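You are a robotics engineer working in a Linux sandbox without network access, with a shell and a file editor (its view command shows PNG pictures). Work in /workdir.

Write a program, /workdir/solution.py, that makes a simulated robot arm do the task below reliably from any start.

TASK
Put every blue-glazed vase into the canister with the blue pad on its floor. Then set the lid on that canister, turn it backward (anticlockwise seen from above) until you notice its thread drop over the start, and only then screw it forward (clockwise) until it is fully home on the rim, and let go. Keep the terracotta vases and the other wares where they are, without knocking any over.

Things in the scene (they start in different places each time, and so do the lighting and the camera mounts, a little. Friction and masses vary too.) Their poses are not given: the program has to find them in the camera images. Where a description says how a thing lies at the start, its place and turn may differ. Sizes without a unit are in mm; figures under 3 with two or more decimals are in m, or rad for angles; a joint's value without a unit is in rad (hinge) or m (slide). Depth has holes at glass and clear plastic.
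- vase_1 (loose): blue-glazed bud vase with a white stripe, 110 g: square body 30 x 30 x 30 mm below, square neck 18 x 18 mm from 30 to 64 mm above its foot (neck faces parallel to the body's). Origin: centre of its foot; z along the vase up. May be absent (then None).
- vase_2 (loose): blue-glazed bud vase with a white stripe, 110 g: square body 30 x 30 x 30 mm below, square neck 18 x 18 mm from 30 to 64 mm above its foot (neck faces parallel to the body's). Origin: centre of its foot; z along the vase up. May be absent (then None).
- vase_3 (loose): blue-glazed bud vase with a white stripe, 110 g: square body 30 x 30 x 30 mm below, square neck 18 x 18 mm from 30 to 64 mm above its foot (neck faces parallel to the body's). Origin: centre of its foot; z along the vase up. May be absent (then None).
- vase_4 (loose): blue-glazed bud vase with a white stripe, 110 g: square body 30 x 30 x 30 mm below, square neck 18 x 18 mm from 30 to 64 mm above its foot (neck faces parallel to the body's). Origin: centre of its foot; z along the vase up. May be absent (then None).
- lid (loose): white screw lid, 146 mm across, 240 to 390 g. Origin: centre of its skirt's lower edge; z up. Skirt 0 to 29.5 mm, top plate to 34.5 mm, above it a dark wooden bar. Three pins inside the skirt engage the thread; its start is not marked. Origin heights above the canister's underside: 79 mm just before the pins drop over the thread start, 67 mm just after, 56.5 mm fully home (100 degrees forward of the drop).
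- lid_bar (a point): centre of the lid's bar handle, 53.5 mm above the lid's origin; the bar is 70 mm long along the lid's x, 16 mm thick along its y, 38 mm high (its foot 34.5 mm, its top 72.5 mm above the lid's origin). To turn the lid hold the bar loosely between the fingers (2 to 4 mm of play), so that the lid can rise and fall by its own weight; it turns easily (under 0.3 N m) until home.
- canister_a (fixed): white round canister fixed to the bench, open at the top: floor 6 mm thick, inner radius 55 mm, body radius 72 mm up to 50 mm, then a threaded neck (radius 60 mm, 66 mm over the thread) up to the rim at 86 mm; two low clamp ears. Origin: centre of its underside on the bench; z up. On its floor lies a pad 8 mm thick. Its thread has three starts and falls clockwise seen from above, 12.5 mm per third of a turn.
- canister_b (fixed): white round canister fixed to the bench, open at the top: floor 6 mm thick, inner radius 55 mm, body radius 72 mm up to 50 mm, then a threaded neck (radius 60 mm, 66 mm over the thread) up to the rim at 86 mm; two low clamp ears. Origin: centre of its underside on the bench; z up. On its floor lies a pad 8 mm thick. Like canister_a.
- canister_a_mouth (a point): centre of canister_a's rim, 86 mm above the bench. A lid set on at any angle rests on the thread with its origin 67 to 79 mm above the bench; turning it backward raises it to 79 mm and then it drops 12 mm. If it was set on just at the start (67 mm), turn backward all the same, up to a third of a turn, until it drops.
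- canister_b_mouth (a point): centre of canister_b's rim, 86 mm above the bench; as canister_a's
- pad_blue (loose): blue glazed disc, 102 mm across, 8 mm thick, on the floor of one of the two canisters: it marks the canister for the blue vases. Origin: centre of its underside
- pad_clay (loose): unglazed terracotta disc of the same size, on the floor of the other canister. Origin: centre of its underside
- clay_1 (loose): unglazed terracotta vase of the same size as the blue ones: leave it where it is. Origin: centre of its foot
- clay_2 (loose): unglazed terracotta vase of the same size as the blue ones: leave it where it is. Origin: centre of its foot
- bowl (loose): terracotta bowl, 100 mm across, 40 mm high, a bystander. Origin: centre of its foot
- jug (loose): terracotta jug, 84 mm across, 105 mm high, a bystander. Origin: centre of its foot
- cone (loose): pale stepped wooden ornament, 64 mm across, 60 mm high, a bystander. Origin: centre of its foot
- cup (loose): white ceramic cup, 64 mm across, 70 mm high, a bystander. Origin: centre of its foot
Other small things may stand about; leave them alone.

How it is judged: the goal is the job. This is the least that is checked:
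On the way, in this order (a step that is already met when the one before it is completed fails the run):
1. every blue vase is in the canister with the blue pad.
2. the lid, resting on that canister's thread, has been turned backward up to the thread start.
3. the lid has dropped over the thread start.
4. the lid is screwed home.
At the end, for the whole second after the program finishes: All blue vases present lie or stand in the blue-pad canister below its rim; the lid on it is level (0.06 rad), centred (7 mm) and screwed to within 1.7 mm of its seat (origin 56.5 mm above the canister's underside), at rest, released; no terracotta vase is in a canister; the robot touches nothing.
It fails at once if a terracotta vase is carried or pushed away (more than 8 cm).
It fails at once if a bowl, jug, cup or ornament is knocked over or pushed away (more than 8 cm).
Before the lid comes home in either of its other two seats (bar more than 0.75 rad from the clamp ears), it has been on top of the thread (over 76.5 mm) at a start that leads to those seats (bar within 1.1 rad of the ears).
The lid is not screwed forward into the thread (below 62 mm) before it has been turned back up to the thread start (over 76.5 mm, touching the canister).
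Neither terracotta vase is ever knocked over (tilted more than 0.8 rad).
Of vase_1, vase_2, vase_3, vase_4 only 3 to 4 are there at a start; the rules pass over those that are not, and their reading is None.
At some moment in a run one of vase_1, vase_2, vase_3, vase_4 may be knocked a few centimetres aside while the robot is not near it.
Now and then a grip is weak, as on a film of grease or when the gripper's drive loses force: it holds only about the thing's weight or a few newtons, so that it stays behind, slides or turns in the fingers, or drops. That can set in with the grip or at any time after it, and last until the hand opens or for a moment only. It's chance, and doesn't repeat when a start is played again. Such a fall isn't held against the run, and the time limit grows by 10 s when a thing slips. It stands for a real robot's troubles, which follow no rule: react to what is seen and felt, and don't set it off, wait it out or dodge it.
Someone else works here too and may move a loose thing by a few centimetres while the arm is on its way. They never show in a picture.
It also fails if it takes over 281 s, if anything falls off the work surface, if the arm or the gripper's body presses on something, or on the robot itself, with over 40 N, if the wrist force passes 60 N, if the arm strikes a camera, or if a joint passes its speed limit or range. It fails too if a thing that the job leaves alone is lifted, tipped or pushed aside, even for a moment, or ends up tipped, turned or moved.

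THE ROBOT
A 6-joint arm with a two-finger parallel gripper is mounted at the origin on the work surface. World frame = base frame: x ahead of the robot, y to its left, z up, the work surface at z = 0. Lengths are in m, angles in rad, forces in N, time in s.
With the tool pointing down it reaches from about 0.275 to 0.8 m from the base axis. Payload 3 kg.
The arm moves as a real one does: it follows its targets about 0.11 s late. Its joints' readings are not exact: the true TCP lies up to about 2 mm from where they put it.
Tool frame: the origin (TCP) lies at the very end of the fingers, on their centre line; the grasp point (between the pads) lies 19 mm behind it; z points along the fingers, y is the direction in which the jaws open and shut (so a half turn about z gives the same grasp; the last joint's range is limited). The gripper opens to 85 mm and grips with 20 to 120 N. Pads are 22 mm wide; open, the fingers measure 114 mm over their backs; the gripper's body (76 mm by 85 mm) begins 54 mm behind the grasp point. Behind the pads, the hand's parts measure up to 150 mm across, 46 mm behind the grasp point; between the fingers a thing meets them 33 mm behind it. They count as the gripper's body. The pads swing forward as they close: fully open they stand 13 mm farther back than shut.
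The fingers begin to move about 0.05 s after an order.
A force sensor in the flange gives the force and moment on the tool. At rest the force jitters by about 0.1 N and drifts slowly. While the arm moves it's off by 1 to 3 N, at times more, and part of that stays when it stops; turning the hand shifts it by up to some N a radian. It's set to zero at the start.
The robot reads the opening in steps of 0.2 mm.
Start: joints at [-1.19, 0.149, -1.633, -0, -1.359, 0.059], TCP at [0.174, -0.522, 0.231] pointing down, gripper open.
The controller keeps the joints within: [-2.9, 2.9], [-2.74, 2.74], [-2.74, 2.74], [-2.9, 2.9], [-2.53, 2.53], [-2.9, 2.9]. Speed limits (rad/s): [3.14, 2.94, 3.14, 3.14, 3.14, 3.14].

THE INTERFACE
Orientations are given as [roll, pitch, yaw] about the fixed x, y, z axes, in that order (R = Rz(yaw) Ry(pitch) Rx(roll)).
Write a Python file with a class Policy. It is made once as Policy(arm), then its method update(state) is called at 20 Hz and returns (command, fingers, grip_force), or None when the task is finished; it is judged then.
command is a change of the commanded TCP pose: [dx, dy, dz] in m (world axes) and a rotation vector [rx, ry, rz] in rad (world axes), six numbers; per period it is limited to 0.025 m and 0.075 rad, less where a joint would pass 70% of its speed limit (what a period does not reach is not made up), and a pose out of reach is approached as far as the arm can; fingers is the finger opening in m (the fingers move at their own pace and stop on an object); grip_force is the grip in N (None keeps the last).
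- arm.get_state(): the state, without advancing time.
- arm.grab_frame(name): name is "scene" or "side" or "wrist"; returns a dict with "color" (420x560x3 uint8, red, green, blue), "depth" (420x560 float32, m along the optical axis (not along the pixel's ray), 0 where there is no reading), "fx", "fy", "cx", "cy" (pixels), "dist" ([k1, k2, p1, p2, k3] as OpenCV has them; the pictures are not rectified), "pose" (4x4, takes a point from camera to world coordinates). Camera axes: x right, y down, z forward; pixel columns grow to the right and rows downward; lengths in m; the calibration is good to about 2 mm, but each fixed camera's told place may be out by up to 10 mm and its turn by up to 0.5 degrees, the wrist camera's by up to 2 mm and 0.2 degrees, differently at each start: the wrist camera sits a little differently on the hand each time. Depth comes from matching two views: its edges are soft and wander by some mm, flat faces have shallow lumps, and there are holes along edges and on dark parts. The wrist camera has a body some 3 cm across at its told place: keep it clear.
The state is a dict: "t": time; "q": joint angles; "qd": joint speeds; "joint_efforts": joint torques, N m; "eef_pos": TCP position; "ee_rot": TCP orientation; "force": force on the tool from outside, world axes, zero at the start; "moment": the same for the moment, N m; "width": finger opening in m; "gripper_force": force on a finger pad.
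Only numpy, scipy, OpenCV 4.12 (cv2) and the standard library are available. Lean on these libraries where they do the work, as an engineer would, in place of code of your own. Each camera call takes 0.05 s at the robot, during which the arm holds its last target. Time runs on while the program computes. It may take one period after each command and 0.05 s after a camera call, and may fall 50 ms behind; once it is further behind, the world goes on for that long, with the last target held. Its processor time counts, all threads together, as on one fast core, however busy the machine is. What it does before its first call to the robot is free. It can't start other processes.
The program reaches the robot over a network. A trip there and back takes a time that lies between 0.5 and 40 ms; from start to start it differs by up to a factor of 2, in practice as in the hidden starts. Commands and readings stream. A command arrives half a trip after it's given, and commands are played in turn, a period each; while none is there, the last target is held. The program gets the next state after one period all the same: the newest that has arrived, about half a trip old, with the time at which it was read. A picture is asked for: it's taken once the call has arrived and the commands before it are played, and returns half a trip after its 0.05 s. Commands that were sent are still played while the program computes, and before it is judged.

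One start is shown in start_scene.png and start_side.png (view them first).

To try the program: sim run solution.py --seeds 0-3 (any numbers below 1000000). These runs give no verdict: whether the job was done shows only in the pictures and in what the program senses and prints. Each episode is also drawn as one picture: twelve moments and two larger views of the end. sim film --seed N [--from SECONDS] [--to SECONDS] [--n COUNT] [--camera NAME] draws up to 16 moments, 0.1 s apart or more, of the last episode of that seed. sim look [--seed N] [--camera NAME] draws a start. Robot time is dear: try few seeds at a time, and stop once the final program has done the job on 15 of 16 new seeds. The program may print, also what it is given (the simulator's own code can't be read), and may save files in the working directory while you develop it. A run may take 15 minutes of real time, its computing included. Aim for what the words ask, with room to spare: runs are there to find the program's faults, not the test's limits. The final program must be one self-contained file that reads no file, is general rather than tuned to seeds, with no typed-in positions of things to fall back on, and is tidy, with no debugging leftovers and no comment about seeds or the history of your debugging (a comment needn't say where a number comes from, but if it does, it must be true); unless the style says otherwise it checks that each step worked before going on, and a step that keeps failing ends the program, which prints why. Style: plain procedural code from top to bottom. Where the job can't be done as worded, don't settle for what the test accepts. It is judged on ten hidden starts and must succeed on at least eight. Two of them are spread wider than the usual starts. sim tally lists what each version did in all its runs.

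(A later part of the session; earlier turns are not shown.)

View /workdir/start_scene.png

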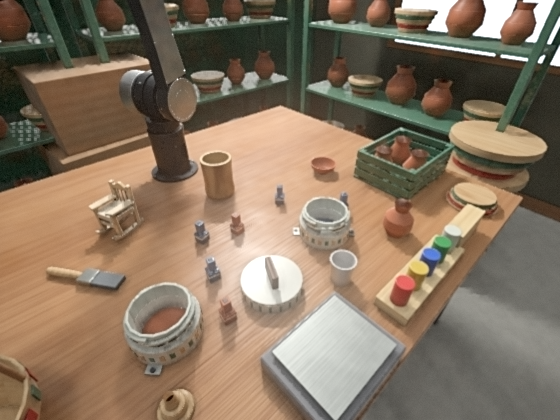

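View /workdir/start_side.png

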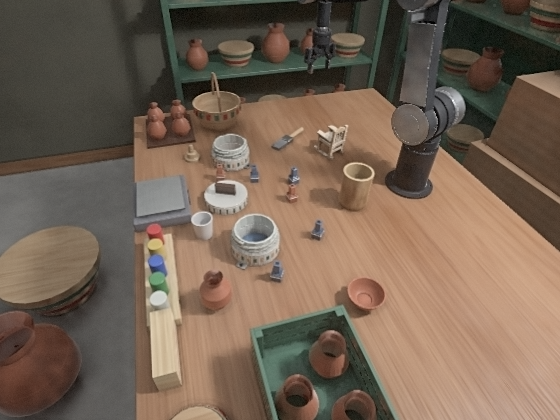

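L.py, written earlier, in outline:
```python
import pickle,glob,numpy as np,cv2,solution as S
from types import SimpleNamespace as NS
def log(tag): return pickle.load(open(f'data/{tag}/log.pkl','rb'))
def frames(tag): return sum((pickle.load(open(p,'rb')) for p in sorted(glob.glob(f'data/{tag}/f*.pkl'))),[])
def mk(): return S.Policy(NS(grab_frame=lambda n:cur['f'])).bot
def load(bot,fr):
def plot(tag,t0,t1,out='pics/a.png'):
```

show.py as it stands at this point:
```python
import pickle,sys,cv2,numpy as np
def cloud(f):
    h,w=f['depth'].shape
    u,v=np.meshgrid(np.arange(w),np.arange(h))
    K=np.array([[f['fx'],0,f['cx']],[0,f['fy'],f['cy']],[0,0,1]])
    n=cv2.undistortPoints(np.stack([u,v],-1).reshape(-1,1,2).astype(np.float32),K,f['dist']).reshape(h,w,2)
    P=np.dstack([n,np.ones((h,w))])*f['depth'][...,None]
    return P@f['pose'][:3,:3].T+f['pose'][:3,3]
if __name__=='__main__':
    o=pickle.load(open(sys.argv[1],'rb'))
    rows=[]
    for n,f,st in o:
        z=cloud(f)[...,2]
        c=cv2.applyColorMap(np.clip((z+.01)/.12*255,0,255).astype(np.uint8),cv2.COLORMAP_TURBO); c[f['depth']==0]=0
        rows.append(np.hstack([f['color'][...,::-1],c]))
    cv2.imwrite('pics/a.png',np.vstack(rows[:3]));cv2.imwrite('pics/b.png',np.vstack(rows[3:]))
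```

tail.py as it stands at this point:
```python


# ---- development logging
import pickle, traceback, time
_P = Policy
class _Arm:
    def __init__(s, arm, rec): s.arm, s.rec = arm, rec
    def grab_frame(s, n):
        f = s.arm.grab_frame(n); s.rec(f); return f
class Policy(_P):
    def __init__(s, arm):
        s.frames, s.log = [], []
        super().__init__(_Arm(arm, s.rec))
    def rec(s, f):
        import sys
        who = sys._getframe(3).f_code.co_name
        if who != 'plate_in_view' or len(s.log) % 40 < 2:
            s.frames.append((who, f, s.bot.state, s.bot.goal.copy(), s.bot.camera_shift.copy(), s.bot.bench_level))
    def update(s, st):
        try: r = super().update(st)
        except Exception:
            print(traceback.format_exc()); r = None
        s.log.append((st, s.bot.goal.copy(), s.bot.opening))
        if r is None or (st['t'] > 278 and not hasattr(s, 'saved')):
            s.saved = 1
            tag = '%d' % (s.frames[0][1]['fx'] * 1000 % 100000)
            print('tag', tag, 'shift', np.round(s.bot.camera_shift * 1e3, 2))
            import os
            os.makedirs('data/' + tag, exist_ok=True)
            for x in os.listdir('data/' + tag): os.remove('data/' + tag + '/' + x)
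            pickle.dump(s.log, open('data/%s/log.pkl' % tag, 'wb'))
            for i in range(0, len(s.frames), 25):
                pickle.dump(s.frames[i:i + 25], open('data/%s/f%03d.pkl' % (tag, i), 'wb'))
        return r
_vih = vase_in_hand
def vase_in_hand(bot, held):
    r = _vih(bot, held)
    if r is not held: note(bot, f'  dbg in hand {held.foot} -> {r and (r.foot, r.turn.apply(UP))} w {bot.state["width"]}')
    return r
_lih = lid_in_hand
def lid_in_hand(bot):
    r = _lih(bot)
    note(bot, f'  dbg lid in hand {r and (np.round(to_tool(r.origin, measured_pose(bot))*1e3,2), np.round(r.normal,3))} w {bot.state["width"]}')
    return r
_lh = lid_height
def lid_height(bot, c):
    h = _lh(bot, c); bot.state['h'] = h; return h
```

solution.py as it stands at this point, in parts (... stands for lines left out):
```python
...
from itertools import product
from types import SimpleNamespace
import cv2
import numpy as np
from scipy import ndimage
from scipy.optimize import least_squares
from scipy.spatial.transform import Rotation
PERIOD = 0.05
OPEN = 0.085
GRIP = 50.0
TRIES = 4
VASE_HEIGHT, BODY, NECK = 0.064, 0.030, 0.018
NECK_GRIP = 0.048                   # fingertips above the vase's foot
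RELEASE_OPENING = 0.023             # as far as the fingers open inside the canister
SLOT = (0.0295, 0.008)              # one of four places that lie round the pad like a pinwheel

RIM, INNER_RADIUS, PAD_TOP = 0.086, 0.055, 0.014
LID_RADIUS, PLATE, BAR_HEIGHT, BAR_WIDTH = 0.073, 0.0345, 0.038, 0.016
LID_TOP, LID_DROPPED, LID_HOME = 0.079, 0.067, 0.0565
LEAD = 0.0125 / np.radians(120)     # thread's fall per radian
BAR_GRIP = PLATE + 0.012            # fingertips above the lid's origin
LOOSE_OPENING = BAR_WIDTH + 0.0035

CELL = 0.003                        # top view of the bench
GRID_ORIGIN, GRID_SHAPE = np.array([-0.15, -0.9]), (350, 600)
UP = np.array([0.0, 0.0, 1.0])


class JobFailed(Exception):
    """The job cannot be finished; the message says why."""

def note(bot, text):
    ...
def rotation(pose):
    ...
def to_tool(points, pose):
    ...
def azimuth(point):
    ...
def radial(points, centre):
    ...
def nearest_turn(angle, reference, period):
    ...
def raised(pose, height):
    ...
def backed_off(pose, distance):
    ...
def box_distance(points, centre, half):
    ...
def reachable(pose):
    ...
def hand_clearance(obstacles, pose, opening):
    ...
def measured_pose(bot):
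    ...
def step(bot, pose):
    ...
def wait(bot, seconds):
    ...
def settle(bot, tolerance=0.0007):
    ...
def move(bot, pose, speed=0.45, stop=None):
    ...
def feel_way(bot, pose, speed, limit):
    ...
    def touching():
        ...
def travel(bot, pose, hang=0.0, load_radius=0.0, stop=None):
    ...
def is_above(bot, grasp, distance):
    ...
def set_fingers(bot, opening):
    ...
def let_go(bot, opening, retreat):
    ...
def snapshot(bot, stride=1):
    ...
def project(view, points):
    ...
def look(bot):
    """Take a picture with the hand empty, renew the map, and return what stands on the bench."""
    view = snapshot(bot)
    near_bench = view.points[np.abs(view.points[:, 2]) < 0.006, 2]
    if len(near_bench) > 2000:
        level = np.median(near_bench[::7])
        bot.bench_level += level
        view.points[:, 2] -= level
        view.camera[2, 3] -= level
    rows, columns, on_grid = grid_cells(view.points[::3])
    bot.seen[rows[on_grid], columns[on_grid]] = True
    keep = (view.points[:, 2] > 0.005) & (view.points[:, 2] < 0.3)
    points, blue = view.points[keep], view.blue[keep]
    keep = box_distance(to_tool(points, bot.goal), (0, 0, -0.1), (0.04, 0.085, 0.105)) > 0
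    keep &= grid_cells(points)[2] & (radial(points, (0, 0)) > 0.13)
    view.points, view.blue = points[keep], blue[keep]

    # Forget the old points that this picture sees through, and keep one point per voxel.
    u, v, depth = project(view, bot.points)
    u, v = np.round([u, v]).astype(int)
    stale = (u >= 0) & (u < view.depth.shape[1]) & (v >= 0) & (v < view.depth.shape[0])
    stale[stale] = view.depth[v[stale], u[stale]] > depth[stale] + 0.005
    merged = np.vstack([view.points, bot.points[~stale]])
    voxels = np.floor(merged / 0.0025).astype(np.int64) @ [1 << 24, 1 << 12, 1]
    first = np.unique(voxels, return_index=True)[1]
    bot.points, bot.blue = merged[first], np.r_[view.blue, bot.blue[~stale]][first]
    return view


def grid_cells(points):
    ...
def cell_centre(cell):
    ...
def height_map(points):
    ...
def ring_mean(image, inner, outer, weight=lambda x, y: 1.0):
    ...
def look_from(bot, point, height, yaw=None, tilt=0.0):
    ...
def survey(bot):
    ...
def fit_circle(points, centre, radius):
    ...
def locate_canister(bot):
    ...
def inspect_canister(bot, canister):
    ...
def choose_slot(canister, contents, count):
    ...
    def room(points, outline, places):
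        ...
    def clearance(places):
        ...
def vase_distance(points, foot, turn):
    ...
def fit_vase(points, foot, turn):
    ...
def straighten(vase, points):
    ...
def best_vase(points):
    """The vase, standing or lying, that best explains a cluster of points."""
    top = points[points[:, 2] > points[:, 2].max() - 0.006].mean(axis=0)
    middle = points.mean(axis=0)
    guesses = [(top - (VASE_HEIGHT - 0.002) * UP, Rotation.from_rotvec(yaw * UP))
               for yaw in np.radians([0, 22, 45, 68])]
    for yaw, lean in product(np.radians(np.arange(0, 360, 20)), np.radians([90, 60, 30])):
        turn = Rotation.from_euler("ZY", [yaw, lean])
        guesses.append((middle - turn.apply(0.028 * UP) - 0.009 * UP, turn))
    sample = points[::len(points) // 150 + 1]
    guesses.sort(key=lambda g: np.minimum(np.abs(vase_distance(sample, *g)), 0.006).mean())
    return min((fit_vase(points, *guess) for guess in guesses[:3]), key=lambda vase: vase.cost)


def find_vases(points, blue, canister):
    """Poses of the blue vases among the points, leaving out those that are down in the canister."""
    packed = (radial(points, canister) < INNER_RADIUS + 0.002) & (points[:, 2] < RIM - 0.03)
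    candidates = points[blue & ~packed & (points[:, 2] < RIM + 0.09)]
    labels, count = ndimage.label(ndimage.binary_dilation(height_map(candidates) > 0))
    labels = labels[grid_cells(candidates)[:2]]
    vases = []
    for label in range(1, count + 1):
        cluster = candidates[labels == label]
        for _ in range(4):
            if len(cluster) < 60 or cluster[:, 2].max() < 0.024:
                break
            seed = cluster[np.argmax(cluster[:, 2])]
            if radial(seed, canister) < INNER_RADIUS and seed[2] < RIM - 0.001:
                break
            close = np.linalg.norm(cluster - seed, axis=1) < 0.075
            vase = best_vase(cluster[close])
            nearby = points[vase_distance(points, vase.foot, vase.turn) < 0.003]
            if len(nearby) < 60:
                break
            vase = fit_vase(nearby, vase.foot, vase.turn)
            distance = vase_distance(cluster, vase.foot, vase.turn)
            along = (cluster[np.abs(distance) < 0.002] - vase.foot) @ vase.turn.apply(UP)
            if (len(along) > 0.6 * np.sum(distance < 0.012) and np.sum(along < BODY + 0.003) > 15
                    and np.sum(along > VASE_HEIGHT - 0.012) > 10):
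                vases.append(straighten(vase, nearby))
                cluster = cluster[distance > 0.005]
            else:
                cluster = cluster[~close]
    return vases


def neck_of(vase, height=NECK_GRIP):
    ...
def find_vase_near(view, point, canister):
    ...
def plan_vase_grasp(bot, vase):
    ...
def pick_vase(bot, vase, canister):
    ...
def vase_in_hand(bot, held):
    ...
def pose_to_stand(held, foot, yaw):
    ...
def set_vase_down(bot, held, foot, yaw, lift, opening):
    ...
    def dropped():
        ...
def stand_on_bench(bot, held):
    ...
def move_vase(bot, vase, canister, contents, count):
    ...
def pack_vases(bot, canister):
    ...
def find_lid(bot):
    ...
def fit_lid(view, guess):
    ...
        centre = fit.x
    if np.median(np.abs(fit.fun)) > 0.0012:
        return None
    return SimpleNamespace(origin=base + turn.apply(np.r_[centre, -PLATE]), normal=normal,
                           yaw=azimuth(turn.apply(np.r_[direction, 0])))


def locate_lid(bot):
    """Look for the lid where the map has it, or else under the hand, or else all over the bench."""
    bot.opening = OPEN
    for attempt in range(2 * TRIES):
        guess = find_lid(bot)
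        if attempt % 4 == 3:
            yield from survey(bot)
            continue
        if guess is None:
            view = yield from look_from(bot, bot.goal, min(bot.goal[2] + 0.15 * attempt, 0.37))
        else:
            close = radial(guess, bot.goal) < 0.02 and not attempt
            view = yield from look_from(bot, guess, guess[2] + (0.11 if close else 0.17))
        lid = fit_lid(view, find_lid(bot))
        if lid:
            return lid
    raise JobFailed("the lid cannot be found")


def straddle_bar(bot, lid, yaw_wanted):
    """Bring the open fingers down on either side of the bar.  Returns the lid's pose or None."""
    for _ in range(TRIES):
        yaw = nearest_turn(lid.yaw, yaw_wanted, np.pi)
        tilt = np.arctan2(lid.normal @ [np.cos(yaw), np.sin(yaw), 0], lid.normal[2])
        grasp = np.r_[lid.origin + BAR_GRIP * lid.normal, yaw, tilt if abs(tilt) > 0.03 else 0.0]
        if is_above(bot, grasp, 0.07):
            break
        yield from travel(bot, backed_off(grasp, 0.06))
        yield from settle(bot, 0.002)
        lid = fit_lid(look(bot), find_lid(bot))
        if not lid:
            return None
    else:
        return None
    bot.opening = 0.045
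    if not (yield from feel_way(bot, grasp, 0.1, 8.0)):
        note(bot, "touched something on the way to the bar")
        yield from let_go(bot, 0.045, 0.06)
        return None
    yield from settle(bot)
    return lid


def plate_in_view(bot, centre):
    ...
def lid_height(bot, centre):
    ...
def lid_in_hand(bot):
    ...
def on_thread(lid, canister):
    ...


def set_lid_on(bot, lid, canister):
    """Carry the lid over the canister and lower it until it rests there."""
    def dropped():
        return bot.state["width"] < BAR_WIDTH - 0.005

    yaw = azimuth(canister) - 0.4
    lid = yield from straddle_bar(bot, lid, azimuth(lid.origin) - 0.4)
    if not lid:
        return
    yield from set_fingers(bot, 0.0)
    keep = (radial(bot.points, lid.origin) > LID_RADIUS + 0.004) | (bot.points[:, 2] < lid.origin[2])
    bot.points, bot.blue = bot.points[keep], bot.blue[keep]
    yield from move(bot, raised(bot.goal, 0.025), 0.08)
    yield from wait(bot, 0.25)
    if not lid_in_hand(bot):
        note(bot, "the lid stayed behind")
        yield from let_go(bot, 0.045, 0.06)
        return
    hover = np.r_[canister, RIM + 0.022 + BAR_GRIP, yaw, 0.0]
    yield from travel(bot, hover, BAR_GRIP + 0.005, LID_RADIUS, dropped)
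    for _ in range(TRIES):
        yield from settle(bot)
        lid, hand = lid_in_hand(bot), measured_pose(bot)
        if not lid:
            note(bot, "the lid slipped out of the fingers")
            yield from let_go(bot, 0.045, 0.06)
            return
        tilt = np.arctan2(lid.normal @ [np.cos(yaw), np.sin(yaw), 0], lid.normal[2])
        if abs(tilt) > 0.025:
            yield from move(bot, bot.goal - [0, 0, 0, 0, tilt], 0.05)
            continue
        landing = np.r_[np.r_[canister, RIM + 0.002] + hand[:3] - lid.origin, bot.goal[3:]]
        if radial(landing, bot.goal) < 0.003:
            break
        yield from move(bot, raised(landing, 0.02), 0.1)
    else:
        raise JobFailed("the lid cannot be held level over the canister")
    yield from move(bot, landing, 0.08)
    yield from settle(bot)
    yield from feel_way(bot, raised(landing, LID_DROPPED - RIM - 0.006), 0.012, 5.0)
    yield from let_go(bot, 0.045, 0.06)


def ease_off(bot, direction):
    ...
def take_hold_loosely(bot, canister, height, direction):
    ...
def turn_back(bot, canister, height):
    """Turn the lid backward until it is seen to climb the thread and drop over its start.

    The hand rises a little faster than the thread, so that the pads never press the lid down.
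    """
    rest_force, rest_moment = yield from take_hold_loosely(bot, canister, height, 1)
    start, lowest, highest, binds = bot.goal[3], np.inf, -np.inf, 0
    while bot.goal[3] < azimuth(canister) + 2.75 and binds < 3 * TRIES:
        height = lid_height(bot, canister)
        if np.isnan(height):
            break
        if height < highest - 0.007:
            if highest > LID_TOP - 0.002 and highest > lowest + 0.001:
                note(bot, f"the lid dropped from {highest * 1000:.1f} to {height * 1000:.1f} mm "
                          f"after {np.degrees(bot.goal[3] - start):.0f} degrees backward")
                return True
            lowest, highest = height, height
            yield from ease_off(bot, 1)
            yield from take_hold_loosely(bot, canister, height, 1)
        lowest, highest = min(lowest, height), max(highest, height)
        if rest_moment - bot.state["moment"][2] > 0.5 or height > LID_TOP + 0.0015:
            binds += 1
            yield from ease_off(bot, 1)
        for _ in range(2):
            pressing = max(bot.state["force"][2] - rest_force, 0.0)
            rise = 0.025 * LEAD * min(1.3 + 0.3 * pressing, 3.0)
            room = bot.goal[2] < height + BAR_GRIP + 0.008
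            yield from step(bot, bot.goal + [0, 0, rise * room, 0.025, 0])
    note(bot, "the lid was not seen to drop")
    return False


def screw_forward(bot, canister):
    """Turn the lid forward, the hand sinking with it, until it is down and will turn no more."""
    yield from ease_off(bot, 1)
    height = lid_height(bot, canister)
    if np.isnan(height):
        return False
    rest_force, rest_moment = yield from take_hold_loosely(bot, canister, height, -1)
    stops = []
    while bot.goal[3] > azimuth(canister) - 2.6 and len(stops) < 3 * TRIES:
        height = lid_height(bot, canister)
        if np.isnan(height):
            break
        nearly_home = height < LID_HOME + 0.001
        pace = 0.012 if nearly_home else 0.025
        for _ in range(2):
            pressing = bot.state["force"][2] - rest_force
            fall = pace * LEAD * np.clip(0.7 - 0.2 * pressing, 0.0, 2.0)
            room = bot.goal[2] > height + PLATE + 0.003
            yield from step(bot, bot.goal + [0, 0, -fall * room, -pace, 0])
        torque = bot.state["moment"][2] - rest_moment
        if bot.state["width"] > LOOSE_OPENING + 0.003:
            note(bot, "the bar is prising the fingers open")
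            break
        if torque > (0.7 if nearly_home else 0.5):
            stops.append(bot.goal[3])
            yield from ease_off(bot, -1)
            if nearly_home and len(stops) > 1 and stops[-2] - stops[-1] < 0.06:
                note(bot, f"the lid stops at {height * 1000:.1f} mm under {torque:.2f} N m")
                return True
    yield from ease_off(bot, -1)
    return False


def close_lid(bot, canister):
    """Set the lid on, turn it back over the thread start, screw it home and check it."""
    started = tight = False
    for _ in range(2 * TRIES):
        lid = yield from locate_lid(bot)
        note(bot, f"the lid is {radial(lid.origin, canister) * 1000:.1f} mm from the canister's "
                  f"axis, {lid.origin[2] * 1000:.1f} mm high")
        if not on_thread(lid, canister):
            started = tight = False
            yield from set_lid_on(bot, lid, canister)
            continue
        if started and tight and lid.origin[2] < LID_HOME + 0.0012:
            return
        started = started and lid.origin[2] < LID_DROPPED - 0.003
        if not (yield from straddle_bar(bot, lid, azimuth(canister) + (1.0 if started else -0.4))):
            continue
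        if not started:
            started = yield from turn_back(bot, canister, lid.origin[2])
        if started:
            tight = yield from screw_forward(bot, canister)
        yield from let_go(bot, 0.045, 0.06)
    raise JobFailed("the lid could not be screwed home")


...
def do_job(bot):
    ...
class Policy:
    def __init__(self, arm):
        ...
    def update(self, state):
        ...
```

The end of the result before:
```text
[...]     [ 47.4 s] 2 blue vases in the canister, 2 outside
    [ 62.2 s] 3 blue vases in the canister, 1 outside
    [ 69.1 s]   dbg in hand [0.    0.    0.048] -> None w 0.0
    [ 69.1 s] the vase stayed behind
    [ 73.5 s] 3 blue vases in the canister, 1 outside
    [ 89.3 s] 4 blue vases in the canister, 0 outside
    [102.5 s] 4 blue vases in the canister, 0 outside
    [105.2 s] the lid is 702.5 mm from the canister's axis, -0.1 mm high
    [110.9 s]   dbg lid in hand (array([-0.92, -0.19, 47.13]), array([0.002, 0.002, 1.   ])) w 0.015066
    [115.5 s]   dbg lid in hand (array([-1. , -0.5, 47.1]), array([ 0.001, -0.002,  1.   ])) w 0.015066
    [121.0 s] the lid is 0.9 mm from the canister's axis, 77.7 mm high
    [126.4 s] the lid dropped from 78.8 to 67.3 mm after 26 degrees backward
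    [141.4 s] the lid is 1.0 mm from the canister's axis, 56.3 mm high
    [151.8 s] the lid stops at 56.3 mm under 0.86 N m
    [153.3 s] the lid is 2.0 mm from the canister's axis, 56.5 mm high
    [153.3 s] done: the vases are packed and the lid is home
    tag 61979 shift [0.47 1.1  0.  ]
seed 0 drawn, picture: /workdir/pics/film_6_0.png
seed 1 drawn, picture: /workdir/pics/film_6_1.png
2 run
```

```bash
cd /workdir; sed -i "s/s.frames\[0\]\[1\]\['fx'\] \* 1000 % 100000/int(s.frames[0][1]['color'].sum()) % 100000/" tail.py; python3 -c "
from L import *
plot('61979',115,153);plot('61979',47,74,'pics/b.png')
F=frames('61979');bot=mk()
import inspect
src=inspect.getsource(S.find_vases).replace('            if (len(along)','            print(\"   \",vase.foot*1e3,vase.turn.apply(UP),len(cluster),len(along),np.sum(distance<.012),np.sum(along<.033),np.sum(along>.052))\n            if (len(along)')
exec(src,S.__dict__)
for f in F:
    if f[0]=='look' and f[2]['t']<48:
        load(bot,f);S.look(bot)
        if abs(f[3][4])>.2: print(f[2]['t']);S.find_vases(bot.points,bot.blue,f[3][:2]+[.02,0])
sheet([f for f in F if f[2]['t']<18][:12]+[f for f in F if 62<f[2]['t']<74][:4],'pics/c.png')"
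```

```text
17.825
    [432.55 -65.17   0.93] [-0.   -0.03  1.  ] 235 190 235 93 38
    [475.07   0.36   0.94] [ 0.01 -0.    1.  ] 118 94 118 58 6
    [483.84  88.39  -0.45] [0.01 0.   1.  ] 260 217 260 96 26
    [570.97 243.45   0.45] [ 0.01 -0.03  1.  ] 196 161 196 79 28
32.0833
    [432.   -66.16   0.82] [ 0.01 -0.02  1.  ] 382 319 382 143 75
    [475.42   0.51   0.84] [ 0.01 -0.01  1.  ] 257 215 257 77 103
    [483.84  88.39  -0.45] [0.01 0.   1.  ] 260 217 260 96 26
    [570.97 243.45   0.45] [ 0.01 -0.03  1.  ] 196 161 196 79 28
47.3583
    [476.3    0.66   0.54] [ 0.01 -0.01  1.  ] 289 241 289 102 72
    [484.84  88.29   0.68] [ 0.01 -0.01  1.  ] 377 319 377 182 66
    [ 557.37 -329.32   13.34] [-0.01  0.01  1.  ] 1815 685 1195 554 79
    [570.97 243.45   0.45] [ 0.01 -0.03  1.  ] 196 161 196 79 28
```

View /workdir/pics/a.png

View /workdir/pics/b.png

View /workdir/pics/c.png

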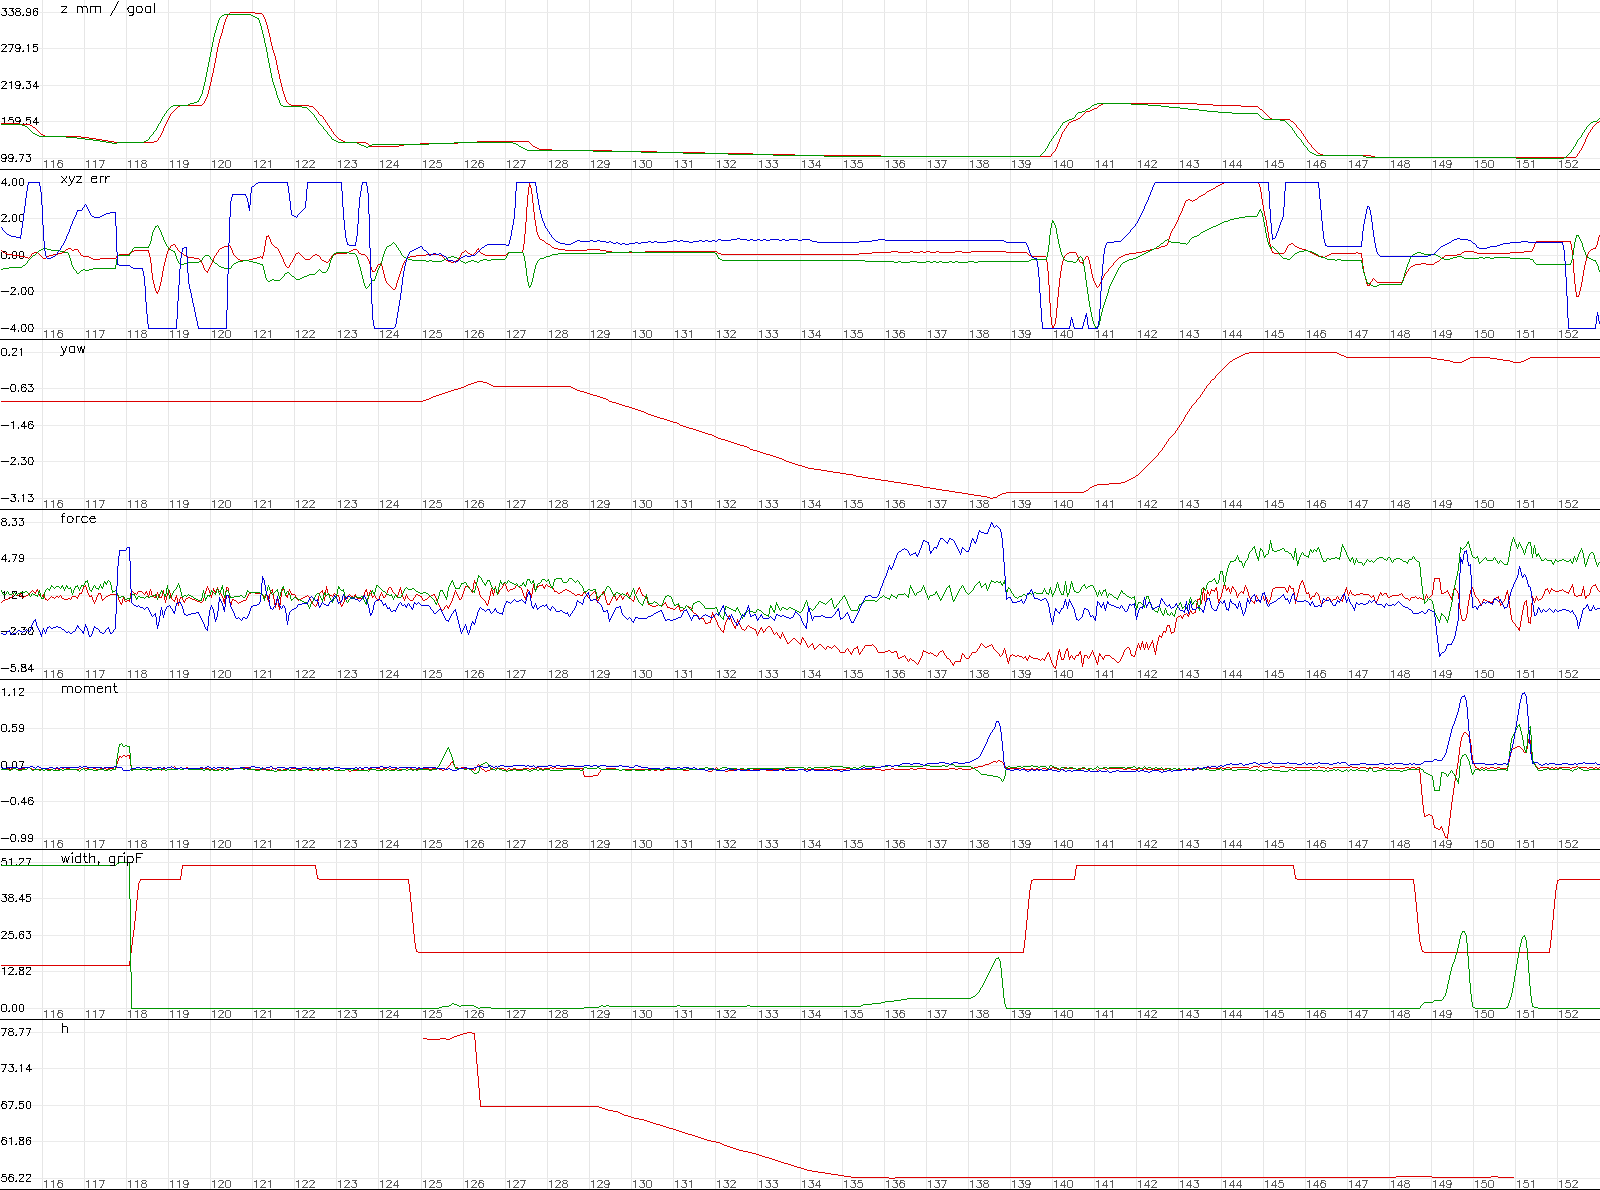

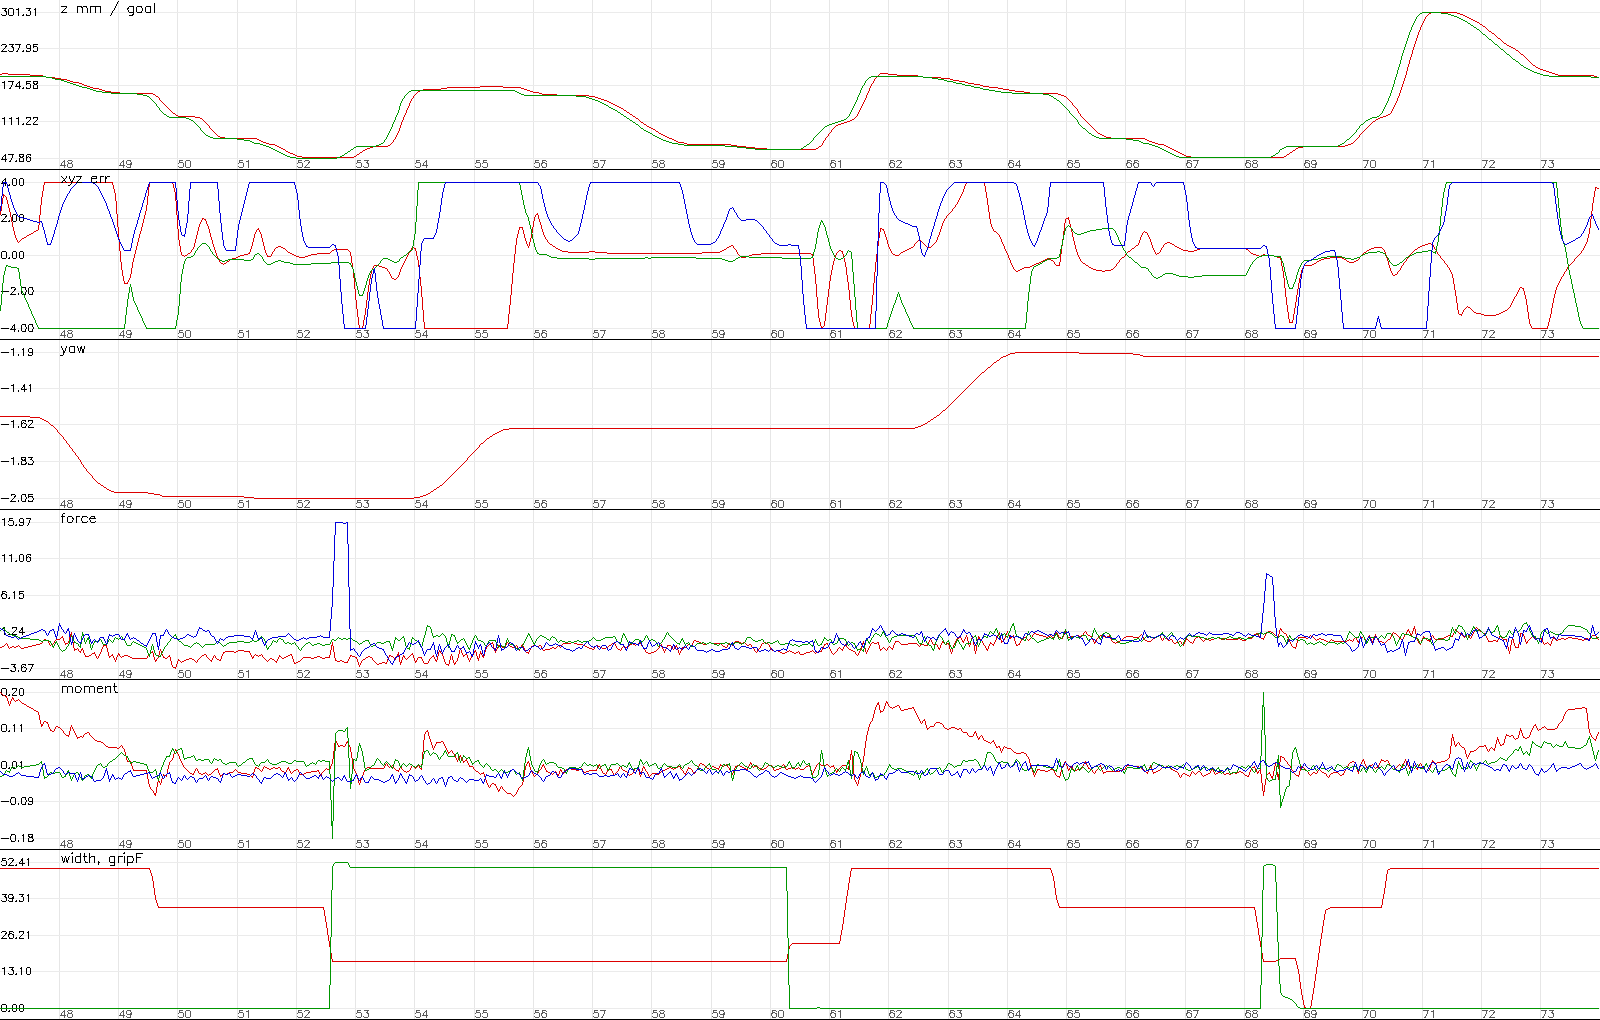

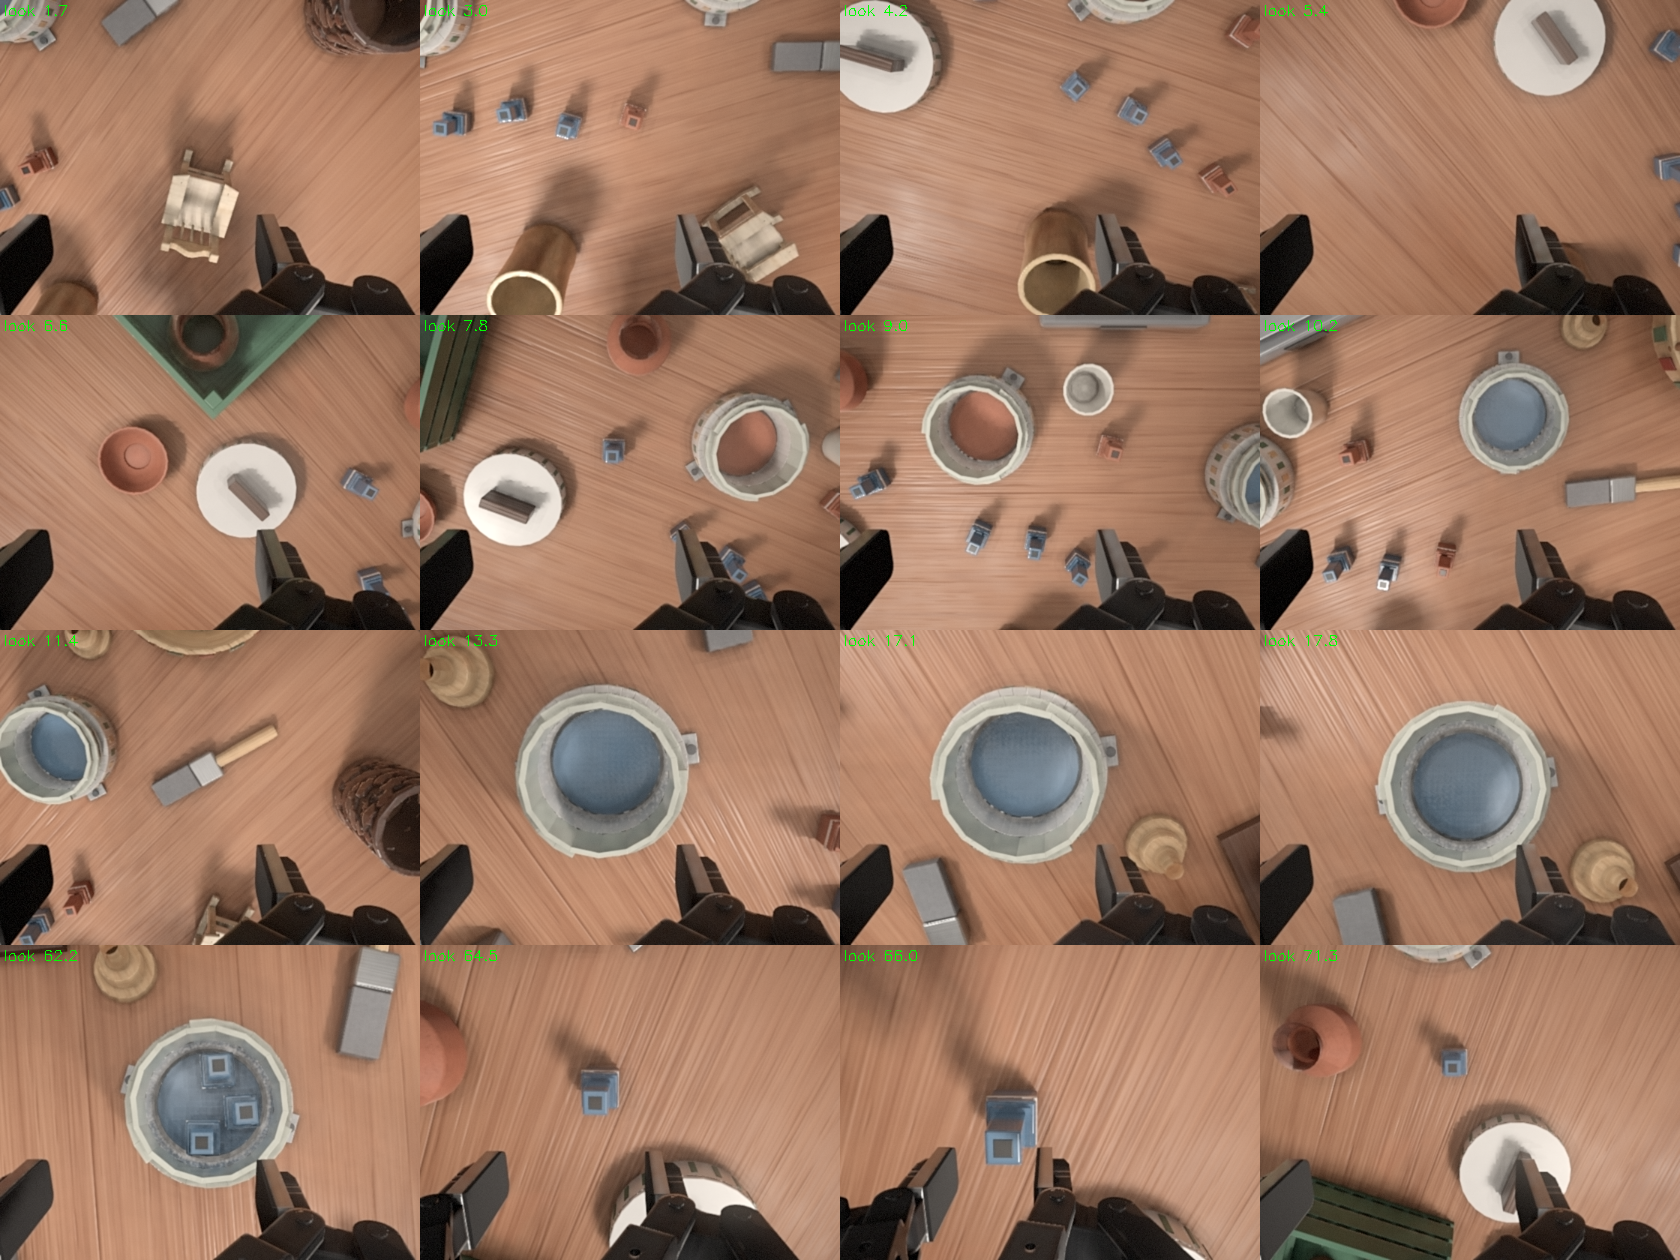

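```bash
cd /workdir; python3 - <<'E'
s=open('solution.py').read()
def rep(a,b):
    global s
    assert s.count(a)==1,a
    s=s.replace(a,b)
def between(a,b,new):
    global s
    i=s.index(a);j=s.index(b,i);s=s[:i]+new+s[j:]
rep('''    first = np.unique(voxels, return_index=True)[1]
    bot.points, bot.blue = merged[first], np.r_[view.blue, bot.blue[~stale]][first]
''','''    _, first, members = np.unique(voxels, return_index=True, return_inverse=True)
    bot.points = merged[first]
    bot.blue = np.bincount(members, np.r_[view.blue, bot.blue[~stale]]) > 0
''')
rep('''    guesses = [(top - (VASE_HEIGHT - 0.002) * UP, Rotation.from_rotvec(yaw * UP))
               for yaw in np.radians([0, 22, 45, 68])]
''','''    guesses = [(np.r_[top[:2], floor], Rotation.from_rotvec(yaw * UP)) for floor, yaw
               in product((0.0, top[2] - VASE_HEIGHT + 0.002), np.radians([0, 22, 45, 68]))]
''')
between("            along = (cluster[np.abs(distance)","                vases.append",'''            along = (nearby - vase.foot) @ vase.turn.apply(UP)
            if (np.sum(np.abs(distance) < 0.002) > 0.6 * np.sum(distance < 0.012)
                    and np.sum(along < BODY + 0.003) > 15
                    and np.sum(along > VASE_HEIGHT - 0.012) > 10):
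''')
between("def locate_lid","def straddle_bar",'''def locate_lid(bot, handled):
    """Find the lid: under the hand if it was just handled, else by the map, surveying if need be."""
    bot.opening = OPEN
    if handled:
        yield from settle(bot, 0.002)
        lid = fit_lid(look(bot), backed_off(bot.goal, -BAR_GRIP - BAR_RETREAT)[:3])
        if lid:
            return lid
        yield from look_from(bot, bot.goal, 0.33)
    for attempt in range(TRIES):
        if attempt > 1 or find_lid(bot) is None:
            yield from survey(bot)
        guess = find_lid(bot)
        if guess is not None:
            view = yield from look_from(bot, guess, guess[2] + 0.17)
            lid = fit_lid(view, find_lid(bot))
            if lid:
                return lid
    raise JobFailed("the lid cannot be found")


''')
s=s.replace("let_go(bot, 0.045, 0.06)","let_go(bot, BAR_OPENING, BAR_RETREAT)").replace("bot.opening = 0.045","bot.opening = BAR_OPENING")
rep("LOOSE_OPENING = BAR_WIDTH + 0.0035\n","LOOSE_OPENING = BAR_WIDTH + 0.0035\nBAR_OPENING, BAR_RETREAT = 0.045, 0.06\nSET_ON_YAW = -0.3                   # leaves the last joint room to turn the lid both ways\n")
rep("backed_off(grasp, 0.06))","backed_off(grasp, BAR_RETREAT))")
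rep("is_above(bot, grasp, 0.07)","is_above(bot, grasp, BAR_RETREAT + 0.01)")
rep("yaw = azimuth(canister) - 0.4","yaw = azimuth(canister) + SET_ON_YAW")
rep("azimuth(lid.origin) - 0.4","azimuth(lid.origin) + SET_ON_YAW")
rep('''        if not (yield from straddle_bar(bot, lid, azimuth(canister) + (1.0 if started else -0.4))):
''','''        yaw = azimuth(canister) + (1.0 if started else -1.0)
        if not (yield from straddle_bar(bot, lid, yaw)):
''')
rep('''    for _ in range(2 * TRIES):
        lid = yield from locate_lid(bot)''','''    for attempt in range(2 * TRIES):
        lid = yield from locate_lid(bot, handled=attempt > 0)''')
rep("highest > lowest + 0.001:","highest > lowest + 0.0025:")
rep("azimuth(canister) - 2.6 and","azimuth(canister) - 2.7 and")
rep("pace = 0.012 if nearly_home else 0.025","pace = 0.016 if nearly_home else 0.025")
rep("room = bot.goal[2] > height + PLATE + 0.003","room = not nearly_home and bot.goal[2] > height + PLATE + 0.003")
rep("torque > (0.7 if nearly_home else 0.5)","torque > 0.5")
open('solution.py','w').write(s)
E
cat > inject.py <<'E'

_Q = Policy
class Policy(_Q):
    """opens the fingers for a moment while something is carried"""
    def update(s, st):
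        r = super().update(st)
        if r is None: return r
        if not hasattr(s, 'n'): s.n, s.was, s.k, s.until = 0, False, None, 0
        hold = s.bot.opening == 0 and st['gripper_force'] > 10
        if hold and not s.was and st['t'] > s.until + .5: s.n += 1; s.t0 = st['t']
        s.was = hold
        if hold and s.n in DROPS and st['t'] > s.t0 + DROPS[s.n] and s.k != s.n:
            s.k, s.until = s.n, st['t'] + .3; print('INJECT drop', s.n, round(st['t'], 1), np.round(st['eef_pos'], 3))
        return (r[0], .026, r[2]) if st['t'] < s.until else r
E
cat > goi.sh <<'E'
(cat solution.py tail.py inject.py; echo "DROPS = $2") > devi.py; sim run devi.py --seeds $1
E
sh goi.sh 2-4 '{1:1.75,4:1.9}'
```

```text
seed 2: stopped at 38.88 s: the force at the wrist passed 60 N (38.88 s, 2.09 s of it while the program computed)
  peaks (forces smoothed over 0.04 s; joint_speed as a share of its limit): {'wrist_N': 63.55, 'joint_speed': 0.69}; upsets: ['vase_1 was moved 19 mm at 18.9 s']
  printed:
    [ 18.1 s] 0 blue vases in the canister, 4 outside
    INJECT drop 1 25.6 [ 0.514 -0.22   0.164]
    [ 26.1 s]   dbg in hand [0.    0.    0.048] -> None w 0.012648
    [ 26.1 s] the vase slipped out of the fingers
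    [ 28.6 s] 0 blue vases in the canister, 4 outside
seed 3: ran (47.33 s, 2.72 s of it while the program computed)
  peaks (forces smoothed over 0.04 s; joint_speed as a share of its limit): {'wrist_N': 14.89, 'joint_speed': 0.44}; upsets: ['vase_1 was moved 25 mm at 13.2 s', 'vase_4 knocked at 34.5 s']
  printed:
    [ 18.2 s] 0 blue vases in the canister, 4 outside
    INJECT drop 1 24.5 [0.454 0.003 0.166]
    [ 25.0 s]   dbg in hand [0.    0.    0.048] -> None w 0.012648
    [ 25.0 s] the vase slipped out of the fingers
    [ 27.6 s] 0 blue vases in the canister, 4 outside
    [ 28.9 s] no room to grip the vase
    [ 31.1 s] 0 blue vases in the canister, 4 outside
    [ 32.5 s] no room to grip the vase
    [ 34.7 s] 0 blue vases in the canister, 5 outside
    [ 36.2 s] no room to grip the vase
    [ 38.4 s] 0 blue vases in the canister, 5 outside
    [ 39.8 s] no room to grip the vase
    [ 42.0 s] 0 blue vases in the canister, 5 outside
    [ 43.4 s] no room to grip the vase
    [ 45.6 s] 0 blue vases in the canister, 5 outside
    [ 45.6 s] giving up: only 0 of 4 blue vases could be put into the canister
    tag 41517 shift [-0.66 -0.06 -0.  ]
seed 4: ran (92.13 s, 2.77 s of it while the program computed)
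  peaks (forces smoothed over 0.04 s; joint_speed as a share of its limit): {'wrist_N': 16.24, 'joint_speed': 0.68}
  printed:
    [ 17.7 s] 0 blue vases in the canister, 3 outside
    INJECT drop 1 24.1 [ 0.483 -0.071  0.166]
    [ 24.6 s]   dbg in hand [0.    0.    0.048] -> None w 0.012648
    [ 24.6 s] the vase slipped out of the fingers
    [ 27.4 s] 0 blue vases in the canister, 3 outside
    [ 41.6 s] 1 blue vases in the canister, 2 outside
    [ 58.7 s] 2 blue vases in the canister, 1 outside
    INJECT drop 4 67.9 [0.44  0.074 0.167]
    [ 68.4 s]   dbg in hand [0.    0.    0.048] -> None w 0.012648
    [ 68.4 s] the vase slipped out of the fingers
    [ 72.3 s] 2 blue vases in the canister, 1 outside
    [ 85.0 s]   dbg in hand [0.04051178 0.         0.02068085] -> (array([0.02018603, 0.        , 0.02679088]), array([-0.36972177,  0.        , -0.92914252])) w 0.016739999999999998
    [ 85.0 s] the vase turned in the fingers
    [ 86.8 s]   dbg in hand [0.02018603 0.         0.02679088] -> (array([0.03926768, 0.        , 0.02069798]), array([-0.84169076,  0.        , -0.53995987])) w 0.016739999999999998
    [ 86.8 s] the vase turned in the fingers
    [ 88.7 s]   dbg in hand [0.03926768 0.         0.02069798] -> (array([0.01825706, 0.        , 0.02659212]), array([-0.33875636,  0.        , -0.94087413])) w 0.016739999999999998
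    [ 88.7 s] the vase turned in the fingers
    [ 90.7 s]   dbg in hand [0.01825706 0.         0.02659212] -> (array([0.03957478, 0.        , 0.0207462 ]), array([-0.8429645 ,  0.        , -0.53796919])) w 0.016739999999999998
    [ 90.7 s] the vase turned in the fingers
    [ 90.7 s] giving up: the vase cannot be stood on the bench
    tag 40566 shift [-0.45 -0.21 -0.  ]
seed 2 drawn, picture: /workdir/pics/film_9_2.png
seed 3 drawn, picture: /workdir/pics/film_9_3.png
seed 4 drawn, picture: /workdir/pics/film_9_4.png
3 run
```

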